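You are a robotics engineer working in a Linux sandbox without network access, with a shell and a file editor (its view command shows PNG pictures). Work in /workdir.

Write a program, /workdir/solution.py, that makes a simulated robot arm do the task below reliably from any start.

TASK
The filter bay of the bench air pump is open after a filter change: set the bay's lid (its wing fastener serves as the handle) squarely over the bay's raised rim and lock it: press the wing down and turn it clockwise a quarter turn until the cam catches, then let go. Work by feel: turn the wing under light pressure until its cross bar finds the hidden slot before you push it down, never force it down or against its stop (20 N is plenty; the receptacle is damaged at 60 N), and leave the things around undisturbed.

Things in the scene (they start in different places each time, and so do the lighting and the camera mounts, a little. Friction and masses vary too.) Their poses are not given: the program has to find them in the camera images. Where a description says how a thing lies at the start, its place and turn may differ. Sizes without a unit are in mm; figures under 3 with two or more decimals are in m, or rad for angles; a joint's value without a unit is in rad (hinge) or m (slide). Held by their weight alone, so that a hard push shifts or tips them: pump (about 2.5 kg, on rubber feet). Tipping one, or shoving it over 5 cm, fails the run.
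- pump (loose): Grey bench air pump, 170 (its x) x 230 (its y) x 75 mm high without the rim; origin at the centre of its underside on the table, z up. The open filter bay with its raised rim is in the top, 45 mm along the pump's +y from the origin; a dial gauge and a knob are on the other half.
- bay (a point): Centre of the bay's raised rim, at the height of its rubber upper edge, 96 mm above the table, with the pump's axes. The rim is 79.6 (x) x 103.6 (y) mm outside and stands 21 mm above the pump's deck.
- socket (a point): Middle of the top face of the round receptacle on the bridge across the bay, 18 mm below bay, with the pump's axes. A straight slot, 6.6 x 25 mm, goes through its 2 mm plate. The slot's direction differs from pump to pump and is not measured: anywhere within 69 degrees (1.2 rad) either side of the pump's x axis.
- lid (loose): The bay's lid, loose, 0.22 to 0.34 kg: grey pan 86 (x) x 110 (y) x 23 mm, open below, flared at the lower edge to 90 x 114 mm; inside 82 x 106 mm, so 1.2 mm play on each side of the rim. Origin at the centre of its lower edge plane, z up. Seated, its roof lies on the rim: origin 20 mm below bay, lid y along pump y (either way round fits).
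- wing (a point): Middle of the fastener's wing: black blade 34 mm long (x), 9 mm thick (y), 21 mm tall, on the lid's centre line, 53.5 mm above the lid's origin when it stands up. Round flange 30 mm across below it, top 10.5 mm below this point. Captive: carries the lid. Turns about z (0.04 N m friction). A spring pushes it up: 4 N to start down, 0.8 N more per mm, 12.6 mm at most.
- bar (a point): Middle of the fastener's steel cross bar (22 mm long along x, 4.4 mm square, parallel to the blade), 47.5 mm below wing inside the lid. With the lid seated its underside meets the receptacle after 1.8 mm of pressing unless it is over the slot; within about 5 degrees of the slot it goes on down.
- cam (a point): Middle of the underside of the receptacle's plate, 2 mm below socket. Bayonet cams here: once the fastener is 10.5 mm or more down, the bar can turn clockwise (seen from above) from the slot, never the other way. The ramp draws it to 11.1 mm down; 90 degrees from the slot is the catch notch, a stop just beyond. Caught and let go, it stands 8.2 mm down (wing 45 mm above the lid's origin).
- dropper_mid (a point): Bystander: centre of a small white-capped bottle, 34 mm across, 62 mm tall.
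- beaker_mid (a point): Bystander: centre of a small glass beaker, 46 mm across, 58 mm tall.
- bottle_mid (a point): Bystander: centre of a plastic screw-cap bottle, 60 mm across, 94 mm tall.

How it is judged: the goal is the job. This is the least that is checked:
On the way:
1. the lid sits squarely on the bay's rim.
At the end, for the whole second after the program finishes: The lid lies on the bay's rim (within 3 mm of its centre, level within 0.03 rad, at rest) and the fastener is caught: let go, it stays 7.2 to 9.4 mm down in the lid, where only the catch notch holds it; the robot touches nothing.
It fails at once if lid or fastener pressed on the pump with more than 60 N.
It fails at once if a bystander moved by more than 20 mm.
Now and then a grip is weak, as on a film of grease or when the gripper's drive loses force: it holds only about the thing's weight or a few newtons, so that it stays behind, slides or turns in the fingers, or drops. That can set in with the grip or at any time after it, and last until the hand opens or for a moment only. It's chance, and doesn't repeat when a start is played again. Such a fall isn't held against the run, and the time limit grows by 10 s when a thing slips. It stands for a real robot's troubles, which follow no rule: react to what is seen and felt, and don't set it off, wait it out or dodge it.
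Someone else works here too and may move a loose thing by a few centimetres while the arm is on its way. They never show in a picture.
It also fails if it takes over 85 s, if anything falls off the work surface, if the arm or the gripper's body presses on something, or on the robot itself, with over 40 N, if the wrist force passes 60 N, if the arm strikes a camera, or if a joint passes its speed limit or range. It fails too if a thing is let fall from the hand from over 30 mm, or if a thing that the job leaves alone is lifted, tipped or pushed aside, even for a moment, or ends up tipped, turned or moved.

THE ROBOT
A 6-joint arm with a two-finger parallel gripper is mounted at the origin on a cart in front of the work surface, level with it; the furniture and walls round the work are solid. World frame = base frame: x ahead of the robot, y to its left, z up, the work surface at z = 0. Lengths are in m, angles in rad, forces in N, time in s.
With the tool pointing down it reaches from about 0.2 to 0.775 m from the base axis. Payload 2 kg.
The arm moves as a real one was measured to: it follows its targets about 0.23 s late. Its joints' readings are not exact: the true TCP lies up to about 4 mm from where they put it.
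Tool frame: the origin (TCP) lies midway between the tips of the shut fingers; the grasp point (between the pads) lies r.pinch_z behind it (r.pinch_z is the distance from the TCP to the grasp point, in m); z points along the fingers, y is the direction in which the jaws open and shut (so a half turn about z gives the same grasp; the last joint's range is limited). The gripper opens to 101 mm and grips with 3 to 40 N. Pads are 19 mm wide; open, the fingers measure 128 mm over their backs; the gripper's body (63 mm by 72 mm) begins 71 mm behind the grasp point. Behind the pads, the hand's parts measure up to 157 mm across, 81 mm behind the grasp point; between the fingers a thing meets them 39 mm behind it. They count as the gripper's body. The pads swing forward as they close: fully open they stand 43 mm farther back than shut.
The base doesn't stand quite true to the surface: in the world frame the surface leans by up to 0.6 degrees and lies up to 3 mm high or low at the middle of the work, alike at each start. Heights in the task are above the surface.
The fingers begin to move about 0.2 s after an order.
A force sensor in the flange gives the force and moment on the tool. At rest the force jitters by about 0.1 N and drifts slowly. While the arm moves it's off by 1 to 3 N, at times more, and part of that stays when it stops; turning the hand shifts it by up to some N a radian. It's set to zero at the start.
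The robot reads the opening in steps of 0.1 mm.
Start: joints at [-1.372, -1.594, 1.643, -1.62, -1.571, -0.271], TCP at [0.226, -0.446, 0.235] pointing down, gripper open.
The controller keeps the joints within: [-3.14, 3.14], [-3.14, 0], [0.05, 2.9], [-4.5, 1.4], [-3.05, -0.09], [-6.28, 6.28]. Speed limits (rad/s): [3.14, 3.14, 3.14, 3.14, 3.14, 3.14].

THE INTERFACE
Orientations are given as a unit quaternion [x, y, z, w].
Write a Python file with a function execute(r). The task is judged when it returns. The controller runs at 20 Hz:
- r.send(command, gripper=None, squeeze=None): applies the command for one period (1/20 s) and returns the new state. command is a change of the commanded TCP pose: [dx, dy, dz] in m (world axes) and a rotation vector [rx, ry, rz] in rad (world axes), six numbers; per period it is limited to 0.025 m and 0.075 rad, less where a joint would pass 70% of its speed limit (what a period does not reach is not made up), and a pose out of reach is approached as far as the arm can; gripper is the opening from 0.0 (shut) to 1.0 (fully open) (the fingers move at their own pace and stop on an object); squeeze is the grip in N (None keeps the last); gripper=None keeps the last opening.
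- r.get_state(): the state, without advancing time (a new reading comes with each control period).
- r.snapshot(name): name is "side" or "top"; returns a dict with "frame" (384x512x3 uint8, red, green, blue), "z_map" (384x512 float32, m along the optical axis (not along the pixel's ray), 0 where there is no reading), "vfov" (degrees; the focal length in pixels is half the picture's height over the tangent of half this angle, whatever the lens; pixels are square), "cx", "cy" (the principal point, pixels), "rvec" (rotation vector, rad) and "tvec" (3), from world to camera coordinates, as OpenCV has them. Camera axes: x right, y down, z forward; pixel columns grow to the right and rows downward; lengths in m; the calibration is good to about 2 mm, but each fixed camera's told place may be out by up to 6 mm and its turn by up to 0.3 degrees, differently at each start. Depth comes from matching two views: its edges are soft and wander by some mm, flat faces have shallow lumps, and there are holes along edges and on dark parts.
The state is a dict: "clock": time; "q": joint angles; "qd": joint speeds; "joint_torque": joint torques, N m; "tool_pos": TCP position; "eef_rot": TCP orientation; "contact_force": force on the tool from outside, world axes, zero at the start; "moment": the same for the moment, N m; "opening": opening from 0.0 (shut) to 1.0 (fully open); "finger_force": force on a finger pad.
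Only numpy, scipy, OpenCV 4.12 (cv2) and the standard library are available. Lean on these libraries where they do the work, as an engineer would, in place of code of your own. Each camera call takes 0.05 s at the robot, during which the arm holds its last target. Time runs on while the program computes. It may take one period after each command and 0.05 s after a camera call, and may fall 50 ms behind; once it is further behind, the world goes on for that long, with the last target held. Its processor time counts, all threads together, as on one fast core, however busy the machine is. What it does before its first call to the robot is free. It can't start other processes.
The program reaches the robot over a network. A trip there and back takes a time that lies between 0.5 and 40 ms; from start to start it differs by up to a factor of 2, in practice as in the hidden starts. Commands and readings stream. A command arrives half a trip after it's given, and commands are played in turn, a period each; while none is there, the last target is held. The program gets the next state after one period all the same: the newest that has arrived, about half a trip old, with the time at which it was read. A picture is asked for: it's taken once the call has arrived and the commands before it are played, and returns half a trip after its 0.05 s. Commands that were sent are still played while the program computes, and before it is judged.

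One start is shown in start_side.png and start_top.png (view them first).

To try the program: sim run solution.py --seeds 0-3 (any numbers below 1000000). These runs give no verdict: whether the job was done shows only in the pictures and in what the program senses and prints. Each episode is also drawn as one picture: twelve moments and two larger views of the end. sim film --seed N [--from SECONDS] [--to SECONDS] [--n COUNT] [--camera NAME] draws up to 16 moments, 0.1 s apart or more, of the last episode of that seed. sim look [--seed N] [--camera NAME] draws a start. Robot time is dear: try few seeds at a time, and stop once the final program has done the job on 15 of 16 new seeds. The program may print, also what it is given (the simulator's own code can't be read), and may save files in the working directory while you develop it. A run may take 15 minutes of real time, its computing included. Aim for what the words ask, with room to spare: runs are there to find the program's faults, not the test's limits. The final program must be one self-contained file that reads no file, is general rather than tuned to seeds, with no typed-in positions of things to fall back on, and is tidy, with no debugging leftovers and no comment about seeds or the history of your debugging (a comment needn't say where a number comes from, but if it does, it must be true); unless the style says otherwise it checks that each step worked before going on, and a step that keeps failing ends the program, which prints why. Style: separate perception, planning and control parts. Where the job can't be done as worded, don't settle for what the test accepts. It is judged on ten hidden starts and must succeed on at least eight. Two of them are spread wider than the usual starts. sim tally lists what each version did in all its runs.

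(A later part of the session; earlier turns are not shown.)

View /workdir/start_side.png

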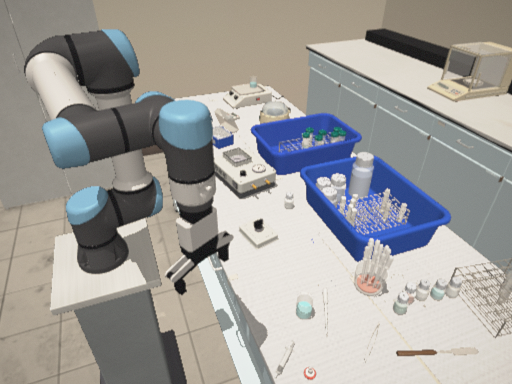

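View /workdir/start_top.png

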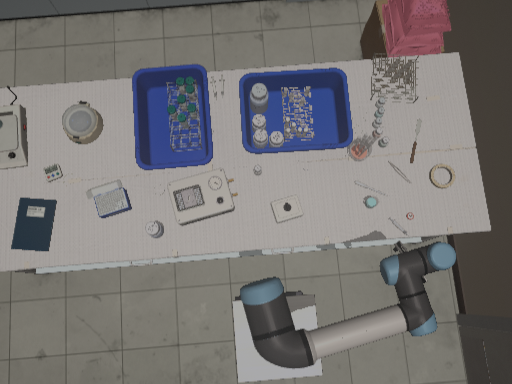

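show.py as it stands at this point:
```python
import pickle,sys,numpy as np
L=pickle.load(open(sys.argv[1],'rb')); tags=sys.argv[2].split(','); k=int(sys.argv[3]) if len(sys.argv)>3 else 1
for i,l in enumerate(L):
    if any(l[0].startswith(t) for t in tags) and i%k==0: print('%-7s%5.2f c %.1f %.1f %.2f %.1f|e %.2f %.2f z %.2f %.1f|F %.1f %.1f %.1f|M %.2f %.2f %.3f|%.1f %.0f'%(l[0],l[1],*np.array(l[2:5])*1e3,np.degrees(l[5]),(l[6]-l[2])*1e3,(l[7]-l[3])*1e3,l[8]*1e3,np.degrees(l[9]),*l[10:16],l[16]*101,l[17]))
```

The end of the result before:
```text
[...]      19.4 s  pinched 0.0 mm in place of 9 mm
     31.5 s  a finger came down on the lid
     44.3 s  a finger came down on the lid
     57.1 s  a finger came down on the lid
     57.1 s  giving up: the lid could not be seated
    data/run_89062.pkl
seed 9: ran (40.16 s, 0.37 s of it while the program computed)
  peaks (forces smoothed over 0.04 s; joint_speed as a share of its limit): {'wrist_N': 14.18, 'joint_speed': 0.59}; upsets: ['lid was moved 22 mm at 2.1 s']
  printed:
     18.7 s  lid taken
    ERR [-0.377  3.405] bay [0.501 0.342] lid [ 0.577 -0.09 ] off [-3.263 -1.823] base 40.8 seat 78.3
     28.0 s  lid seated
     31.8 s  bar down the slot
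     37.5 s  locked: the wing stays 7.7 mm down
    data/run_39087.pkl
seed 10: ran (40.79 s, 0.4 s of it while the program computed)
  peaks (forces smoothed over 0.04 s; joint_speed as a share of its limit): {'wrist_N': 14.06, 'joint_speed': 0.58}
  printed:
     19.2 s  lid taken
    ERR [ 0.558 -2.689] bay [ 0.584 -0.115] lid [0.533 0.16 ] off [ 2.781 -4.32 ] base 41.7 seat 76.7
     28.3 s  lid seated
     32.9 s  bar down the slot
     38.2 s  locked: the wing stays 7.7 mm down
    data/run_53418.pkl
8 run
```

```bash
cd /workdir; python3 show.py data/run_89062.pkl pinch,centre_wing,take,let_go 3 | head -90; cat > t4.py <<'E'
import pickle,sys
exec(open('solution.py').read())
np.set_printoptions(precision=4,suppress=True)
S=pickle.load(open(sys.argv[1],'rb')); ims=[]
for t,n,s in S:
    v=View([s]).level()
    if n=='top':
        if ims and ims[-1][0]==t: continue
        try: b=find_bay(v); l=find_lid(v,b); print(t,b,l)
        except StepFailed as e: print(t,e)
    else: print(t,'side',dark_spots(v,l.xy,(.06,.06),WING_Z),find_spot(v,l.xy,(.06,.06),WING_Z))
    u,w=v.project(np.r_[l.xy,.04]).astype(int)
    ims.append((t,cv2.resize(s['frame'][w-40:w+40,u-40:u+40,::-1],None,fx=4,fy=4,interpolation=cv2.INTER_CUBIC)))
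ims=[i[1] for i in ims]; ims+=[ims[0]*0]*(-len(ims)%5)
cv2.imwrite('a.png',np.vstack([np.hstack(ims[i:i+5]) for i in range(0,len(ims),5)]))
E
python3 t4.py data/shots_89062.pkl
```

View /workdir/a.png

```text
take_lid 3.28 c 521.9 202.6 133.77 -132.1|e -2.84 -6.40 z 136.01 -131.4|F -1.6 4.8 -1.0|M 0.07 -0.03 0.063|55.0 0
take_lid 3.43 c 523.2 201.6 116.92 -132.1|e -2.06 -0.91 z 134.35 -131.9|F -2.6 4.5 0.9|M 0.04 0.00 0.072|55.0 0
take_lid 3.58 c 525.3 200.0 89.47 -132.1|e -2.64 1.53 z 124.75 -132.1|F -2.1 4.1 1.5|M 0.01 0.01 0.087|55.0 0
take_lid 3.73 c 527.0 198.7 67.51 -132.1|e -2.44 2.06 z 104.44 -132.1|F -1.4 4.0 1.6|M 0.02 -0.01 0.088|55.0 0
pinch   3.88 c 527.4 198.5 62.67 -132.1|e -1.22 1.13 z 82.04 -132.1|F -0.0 3.0 -0.5|M 0.01 -0.02 0.094|55.0 0
pinch   4.03 c 527.4 198.5 62.67 -132.1|e -0.47 0.35 z 68.94 -132.1|F -1.8 5.0 0.4|M 0.00 -0.01 0.078|55.0 0
pinch   4.18 c 527.4 198.5 62.67 -132.1|e -0.16 0.09 z 64.44 -132.1|F -1.5 4.3 -0.0|M 0.02 -0.01 0.088|55.0 0
pinch   4.33 c 527.4 198.5 62.67 -132.1|e -0.05 0.03 z 63.16 -132.1|F -1.1 4.7 -0.2|M -0.00 -0.03 0.084|55.0 0
pinch   4.48 c 527.4 198.5 62.67 -132.1|e -0.01 0.01 z 62.80 -132.1|F -1.3 4.2 0.4|M 0.01 -0.00 0.091|55.0 0
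pinch   4.63 c 527.4 198.5 61.17 -132.1|e -0.00 0.00 z 62.70 -132.1|F -1.2 4.5 0.4|M 0.02 -0.01 0.076|55.0 0
pinch   4.78 c 527.4 198.5 56.67 -132.1|e 0.04 0.01 z 61.96 -132.1|F -1.3 4.7 -0.0|M 0.01 -0.01 0.081|55.0 0
pinch   4.93 c 527.4 198.5 52.17 -132.1|e 0.03 0.01 z 58.96 -132.1|F -1.6 4.6 1.0|M 0.01 -0.01 0.080|55.0 0
pinch   5.08 c 527.4 198.5 50.00 -132.1|e 0.01 -0.00 z 54.91 -132.1|F -2.0 4.3 0.3|M 0.01 -0.01 0.072|55.0 0
pinch   5.23 c 527.4 198.5 50.00 -132.1|e -0.04 -0.01 z 51.69 -132.1|F -1.4 4.3 0.1|M 0.01 -0.00 0.072|55.0 0
pinch   5.38 c 527.4 198.5 50.00 -132.1|e -0.02 -0.00 z 50.49 -132.1|F -1.8 3.9 0.0|M 0.01 -0.01 0.077|55.0 0
pinch   5.53 c 527.4 198.5 50.00 -132.1|e -0.01 -0.00 z 50.14 -132.1|F -1.6 4.1 0.3|M 0.01 -0.02 0.082|55.0 0
pinch   5.68 c 527.4 198.5 50.00 -132.1|e -0.01 -0.00 z 50.03 -132.1|F -1.2 4.3 0.2|M 0.01 -0.00 0.090|40.5 0
pinch   5.83 c 527.4 198.5 50.00 -132.1|e -0.04 0.05 z 50.01 -132.1|F -1.4 4.8 0.2|M 0.06 0.04 0.072|21.4 0
pinch   5.98 c 527.4 198.5 50.00 -132.1|e 0.11 0.00 z 50.15 -132.1|F -1.7 3.9 2.3|M -0.07 0.14 0.085|8.1 12
pinch   6.13 c 527.4 198.5 50.00 -132.1|e 0.10 -0.00 z 50.15 -132.1|F -1.6 4.1 2.4|M -0.04 0.10 0.085|8.1 12
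pinch   6.28 c 527.4 198.5 50.00 -132.1|e 0.05 0.00 z 50.09 -132.1|F -1.8 4.3 0.1|M 0.02 -0.02 0.081|10.2 0
pinch   6.43 c 527.4 198.5 50.00 -132.1|e 0.00 -0.00 z 50.00 -132.1|F -1.3 4.5 0.8|M 0.02 -0.01 0.086|29.0 0
pinch   6.58 c 527.4 198.5 50.00 -132.1|e -0.00 0.00 z 50.00 -132.1|F -1.5 4.4 0.4|M 0.01 0.00 0.080|48.0 0
centre_wing 6.73 c 527.4 198.5 55.07 -132.1|e -0.01 -0.00 z 50.01 -132.1|F -1.6 4.3 0.3|M 0.01 -0.01 0.083|55.0 0
centre_wing 6.88 c 527.4 198.5 64.67 -132.1|e -0.12 -0.02 z 52.60 -132.1|F -1.8 4.1 -0.3|M -0.01 -0.00 0.078|55.0 0
centre_wing 7.03 c 527.4 198.5 64.67 -130.5|e 0.08 0.01 z 59.57 -132.1|F -1.3 5.3 0.0|M 0.01 -0.01 0.089|55.0 0
centre_wing 7.18 c 527.4 198.5 64.67 -125.8|e 0.07 0.02 z 63.12 -131.2|F -1.5 4.2 0.1|M 0.01 -0.02 0.075|55.0 0
centre_wing 7.33 c 527.4 198.5 64.67 -118.2|e 0.03 0.00 z 64.23 -128.1|F -0.8 3.7 -1.3|M 0.00 -0.01 0.086|55.0 0
centre_wing 7.48 c 527.4 198.5 64.67 -108.5|e 0.02 -0.00 z 64.55 -122.3|F -1.9 4.5 0.7|M -0.00 0.00 0.074|55.0 0
centre_wing 7.63 c 527.4 198.5 64.67 -97.1|e 0.00 -0.00 z 64.64 -114.1|F -1.9 3.7 -1.5|M 0.01 0.00 0.063|55.0 0
centre_wing 7.78 c 527.4 198.5 64.67 -85.1|e 0.00 -0.00 z 64.66 -104.0|F -0.8 3.7 0.5|M -0.00 -0.00 0.041|55.0 0
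centre_wing 7.93 c 527.4 198.5 64.67 -73.2|e 0.00 -0.00 z 64.67 -92.6|F -1.2 0.8 -0.5|M 0.00 0.00 0.038|55.0 0
centre_wing 8.08 c 527.4 198.5 64.67 -62.3|e 0.00 -0.00 z 64.67 -80.9|F -0.8 0.9 -0.1|M 0.01 -0.00 0.008|55.0 0
centre_wing 8.23 c 527.4 198.5 64.67 -53.2|e -0.00 0.00 z 64.67 -69.6|F -1.5 0.3 0.6|M 0.00 -0.00 0.001|55.0 0
centre_wing 8.38 c 527.4 198.5 64.67 -46.6|e 0.00 -0.00 z 64.67 -59.6|F 0.0 0.2 -1.0|M -0.01 -0.01 -0.006|55.0 0
centre_wing 8.53 c 527.4 198.5 64.67 -42.9|e 0.00 -0.00 z 64.67 -51.6|F -0.0 0.4 -0.4|M 0.00 -0.02 -0.025|55.0 0
pinch   8.68 c 527.4 198.5 63.67 -42.1|e 0.00 -0.00 z 64.67 -46.1|F 1.8 0.4 -0.2|M -0.00 -0.00 -0.028|55.0 0
pinch   8.83 c 527.4 198.5 62.67 -42.1|e 0.02 0.00 z 64.20 -43.4|F 0.9 0.2 -0.8|M -0.01 -0.01 -0.019|55.0 0
pinch   8.98 c 527.4 198.5 62.67 -42.1|e -0.01 -0.00 z 63.20 -42.5|F 1.8 0.1 -0.0|M -0.00 -0.01 -0.027|55.0 0
pinch   9.13 c 527.4 198.5 62.67 -42.1|e -0.01 -0.00 z 62.82 -42.2|F 2.2 -0.7 -0.2|M 0.00 -0.02 -0.022|55.0 0
pinch   9.28 c 527.4 198.5 62.67 -42.1|e -0.00 -0.00 z 62.71 -42.2|F 1.6 -0.1 0.0|M 0.01 -0.00 -0.017|55.0 0
pinch   9.43 c 527.4 198.5 61.17 -42.1|e -0.00 -0.00 z 62.68 -42.1|F 1.7 -0.4 -0.3|M 0.01 -0.00 -0.031|55.0 0
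pinch   9.58 c 527.4 198.5 56.67 -42.1|e 0.05 0.00 z 61.96 -42.1|F 1.5 -0.2 0.6|M 0.01 -0.00 -0.035|55.0 0
pinch   9.73 c 527.4 198.5 52.17 -42.1|e 0.04 0.00 z 58.95 -42.1|F 1.5 -0.6 0.6|M 0.01 -0.00 -0.035|55.0 0
pinch   9.88 c 527.4 198.5 47.67 -42.1|e 0.02 0.01 z 54.90 -42.1|F 1.8 -0.2 0.5|M 0.00 0.01 -0.024|55.0 0
pinch  10.03 c 527.5 198.5 55.26 -42.1|e 0.14 0.04 z 51.01 -42.1|F 0.2 -0.7 5.7|M 0.09 0.25 0.004|55.0 3
pinch  10.18 c 527.5 198.5 59.11 -42.1|e 0.12 0.03 z 52.97 -42.1|F -0.5 -0.8 4.3|M 0.03 0.27 0.001|55.0 2
pinch  10.33 c 527.5 198.5 55.58 -42.1|e 0.11 0.02 z 56.73 -42.1|F 1.7 -0.3 -0.1|M 0.01 0.00 -0.034|55.0 0
pinch  10.48 c 527.5 198.5 55.58 -42.1|e 0.02 0.01 z 56.29 -42.1|F 1.4 -0.6 -0.6|M 0.01 -0.02 -0.022|55.0 0
pinch  10.63 c 527.5 198.5 55.58 -42.1|e -0.01 -0.00 z 55.80 -42.1|F 1.3 -0.2 0.3|M 0.00 -0.00 -0.028|69.6 0
pinch  10.78 c 527.5 198.5 55.58 -42.1|e -0.01 0.00 z 55.64 -42.1|F 1.9 -0.4 0.1|M -0.00 -0.01 -0.016|71.9 0
pinch  10.93 c 527.5 198.5 52.58 -42.1|e 0.01 -0.00 z 55.59 -42.1|F 1.3 -0.1 0.1|M 0.01 -0.01 -0.040|71.9 0
pinch  11.08 c 527.5 198.5 48.08 -42.1|e 0.05 0.01 z 54.07 -42.1|F 1.3 -0.9 -0.1|M 0.01 -0.00 -0.029|71.9 0
pinch  11.23 c 527.5 198.5 43.58 -42.1|e 0.03 0.01 z 50.58 -42.1|F 1.1 -0.1 0.4|M 0.01 -0.01 -0.030|71.9 0
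pinch  11.38 c 527.5 198.5 42.00 -42.1|e 0.13 0.04 z 46.52 -42.1|F 0.7 -1.3 4.3|M 0.06 0.25 -0.005|72.1 2
pinch  11.53 c 527.6 198.5 51.67 -42.1|e 0.05 0.02 z 44.45 -42.1|F 0.3 -0.6 5.2|M 0.08 0.24 -0.008|72.1 3
let_go 11.68 c 527.6 198.5 53.39 -42.1|e 0.07 0.02 z 48.03 -42.1|F 1.6 -0.5 -0.0|M 0.00 -0.02 -0.012|72.1 0
let_go 11.83 c 527.6 198.5 53.39 -42.1|e 0.06 0.01 z 51.55 -42.1|F 1.4 -0.7 -0.3|M 0.01 -0.02 -0.029|70.0 0
let_go 11.98 c 527.6 198.5 53.39 -42.1|e 0.46 0.18 z 53.26 -42.1|F 2.8 1.0 5.0|M 0.46 -0.40 -0.028|51.2 3
let_go 12.13 c 527.6 198.5 54.91 -42.1|e 1.84 0.66 z 55.14 -42.1|F 2.9 2.5 18.4|M 1.23 -0.89 0.004|35.4 9
let_go 12.28 c 527.6 198.5 73.39 -42.1|e 1.04 0.28 z 55.81 -42.1|F 2.3 0.3 6.0|M 0.25 -0.47 -0.041|35.1 3
let_go 12.43 c 527.6 198.5 91.87 -42.1|e 0.01 -0.01 z 64.74 -42.1|F 1.4 -0.8 -0.2|M 0.01 0.01 -0.024|35.0 0
take_lid15.96 c 528.3 201.6 133.77 -120.5|e -7.73 -2.83 z 135.68 -118.0|F -1.3 2.6 -0.4|M 0.04 -0.08 0.065|55.0 0
take_lid16.11 c 527.8 196.4 116.92 -120.5|e -1.75 4.24 z 134.26 -119.7|F -2.0 3.9 0.6|M 0.03 -0.04 0.063|55.0 0
take_lid16.26 c 527.1 188.1 89.47 -120.5|e 0.63 10.47 z 124.76 -120.2|F -1.8 4.4 1.4|M 0.06 -0.03 0.063|55.0 0
take_lid16.41 c 526.5 181.4 67.51 -120.5|e 1.34 11.20 z 104.30 -120.4|F -2.0 3.5 -0.6|M 0.01 -0.01 0.068|55.0 0
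pinch  16.56 c 526.3 179.9 62.67 -120.5|e 0.86 5.93 z 81.96 -120.5|F -2.3 2.2 -0.6|M -0.02 -0.01 0.075|55.0 0
pinch  16.71 c 526.3 179.9 62.67 -120.5|e 0.22 1.92 z 68.88 -120.5|F -1.6 4.4 0.3|M -0.01 -0.01 0.065|55.0 0
pinch  16.86 c 526.3 179.9 62.67 -120.5|e 0.06 0.55 z 64.45 -120.5|F -1.7 3.5 -0.1|M -0.01 -0.01 0.059|55.0 0
pinch  17.01 c 526.3 179.9 62.67 -120.5|e 0.00 0.15 z 63.16 -120.5|F -1.7 3.6 0.4|M 0.01 -0.02 0.053|55.0 0
pinch  17.16 c 526.3 179.9 62.67 -120.5|e -0.00 0.04 z 62.80 -120.5|F -1.6 4.1 0.8|M 0.00 -0.01 0.076|55.0 0
pinch  17.31 c 526.3 179.9 61.17 -120.5|e -0.00 0.01 z 62.70 -120.5|F -1.7 3.7 0.3|M 0.01 -0.01 0.053|55.0 0
pinch  17.46 c 526.3 179.9 56.67 -120.5|e 0.05 0.01 z 61.96 -120.5|F -1.8 3.4 0.6|M 0.01 -0.02 0.085|55.0 0
pinch  17.61 c 526.3 179.9 52.17 -120.5|e 0.04 0.01 z 58.96 -120.5|F -1.9 3.6 0.6|M 0.01 0.00 0.072|55.0 0
pinch  17.76 c 526.3 179.9 50.00 -120.5|e 0.02 0.00 z 54.91 -120.5|F -1.6 4.3 0.3|M 0.01 -0.00 0.072|55.0 0
pinch  17.91 c 526.3 179.9 50.00 -120.5|e -0.04 -0.00 z 51.69 -120.5|F -2.2 3.4 0.2|M 0.01 -0.02 0.060|55.0 0
pinch  18.06 c 526.3 179.9 50.00 -120.5|e -0.02 -0.01 z 50.48 -120.5|F -1.3 3.8 0.2|M 0.00 -0.02 0.065|55.0 0
pinch  18.21 c 526.3 179.9 50.00 -120.5|e -0.01 -0.01 z 50.14 -120.5|F -1.4 3.6 0.1|M 0.01 -0.00 0.065|55.0 0
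pinch  18.36 c 526.3 179.9 50.00 -120.5|e -0.01 -0.00 z 50.03 -120.5|F -1.5 3.5 -0.2|M 0.00 -0.02 0.059|40.5 0
pinch  18.51 c 526.3 179.9 50.00 -120.5|e -0.03 -0.00 z 50.01 -120.5|F -2.5 3.3 0.2|M -0.03 0.25 0.079|21.4 0
pinch  18.66 c 526.3 179.9 50.00 -120.5|e -0.06 -0.00 z 49.98 -120.5|F -1.7 3.4 0.3|M -0.00 0.12 0.080|2.3 0
pinch  18.81 c 526.3 179.9 50.00 -120.5|e -0.06 -0.00 z 49.97 -120.5|F -1.7 3.4 0.3|M -0.01 0.11 0.070|0.0 0
pinch  18.96 c 526.3 179.9 50.00 -120.5|e -0.06 -0.00 z 49.97 -120.5|F -1.4 3.7 0.3|M -0.02 0.12 0.059|0.0 0
pinch  19.11 c 526.3 179.9 50.00 -120.5|e -0.00 -0.00 z 50.00 -120.5|F -1.4 3.7 0.2|M -0.00 0.01 0.062|14.6 0
pinch  19.26 c 526.3 179.9 50.00 -120.5|e -0.00 -0.00 z 50.00 -120.5|F -1.2 3.7 0.4|M 0.01 0.00 0.078|33.6 0
pinch  19.41 c 526.3 179.9 50.00 -120.5|e -0.00 -0.00 z 50.00 -120.5|F -1.5 3.8 0.7|M 0.01 0.00 0.077|52.7 0
let_go 19.56 c 526.3 179.9 50.00 -120.5|e -0.00 -0.00 z 50.00 -120.5|F -1.4 3.5 0.0|M 0.01 0.00 0.074|55.0 0
let_go 19.71 c 526.3 179.9 50.00 -120.5|e -0.00 -0.00 z 50.00 -120.5|F -1.1 3.6 0.2|M -0.00 -0.02 0.066|46.8 0
let_go 19.86 c 526.3 179.9 55.86 -120.5|e -0.01 -0.01 z 50.02 -120.5|F -1.2 3.4 0.2|M 0.00 -0.01 0.060|35.0 0
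let_go 20.01 c 526.3 179.9 77.65 -120.5|e -0.17 -0.03 z 53.18 -120.5|F -1.4 3.5 -0.8|M -0.00 0.00 0.069|35.0 0
0.0 Bay(xy=array([ 0.5281, -0.0538]), yaw=np.float64(0.25148919092183125)) Lid(xy=array([0.5218, 0.2027]), z=0.0, yaw=np.float64(0.8561721405498096), blade=np.float64(0.83548922213396))
3.1583 side [[0.5298 0.1967 0.05  ]
 [0.4618 0.1487 0.05  ]] [0.5298 0.1967 0.05  ]
14.0333 Bay(xy=array([ 0.5275, -0.0529]), yaw=np.float64(0.2576483382381476)) Lid(xy=array([0.5283, 0.2019]), z=0.0, yaw=np.float64(0.8852323045166233), blade=np.float64(1.0376257491049485))
15.825 side [[0.5263 0.1799 0.05  ]] [0.5263 0.1799 0.05  ]
21.7083 Bay(xy=array([ 0.5274, -0.053 ]), yaw=np.float64(0.2586341488471972)) Lid(xy=array([0.5311, 0.2026]), z=0.0, yaw=np.float64(0.901128823983783), blade=np.float64(0.9879929577675652))
23.0833 side [[0.5291 0.1826 0.05  ]] [0.5291 0.1826 0.05  ]
33.9667 Bay(xy=array([ 0.526 , -0.0531]), yaw=np.float64(0.2579445046574944)) Lid(xy=array([0.5309, 0.1875]), z=0.0, yaw=np.float64(0.9510042176933037), blade=np.float64(1.049326017605738))
35.9 side [[0.5289 0.1675 0.05  ]] [0.5289 0.1675 0.05  ]
46.7833 Bay(xy=array([ 0.5271, -0.0533]), yaw=np.float64(0.2470420009671247)) Lid(xy=array([0.5315, 0.1744]), z=0.0, yaw=np.float64(0.9924696956639754), blade=np.float64(0.9263529603723409))
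48.6833 side [[0.5295 0.1544 0.05  ]] [0.5295 0.1544 0.05  ]
Traceback (most recent call last):
  File "/workdir/show.py", line 4, in <module>
    if any(l[0].startswith(t) for t in tags) and i%k==0: print('%-7s%5.2f c %.1f %.1f %.2f %.1f|e %.2f %.2f z %.2f %.1f|F %.1f %.1f %.1f|M %.2f %.2f %.3f|%.1f %.0f'%(l[0],l[1],*np.array(l[2:5])*1e3,np.degrees(l[5]),(l[6]-l[2])*1e3,(l[7]-l[3])*1e3,l[8]*1e3,np.degrees(l[9]),*l[10:16],l[16]*101,l[17]))
                                                         ~~~~~^^^^^^^^^^^^^^^^^^^^^^^^^^^^^^^^^^^^^^^^^^^^^^^^^^^^^^^^^^^^^^^^^^^^^^^^^^^^^^^^^^^^^^^^^^^^^^^^^^^^^^^^^^^^^^^^^^^^^^^^^^^^^^^^^^^^^^^^^^^^^^^^^^^^^^^^^^^^^^^^^^^^^^^^^^^^^^^^^^^^^^^^^^^^^^^^^^^^^^^^^^^^^^^^^^^^^^^^^^^^^^^^^^^^^^^^^^^^^^
BrokenPipeError: [Errno 32] Broken pipe
```

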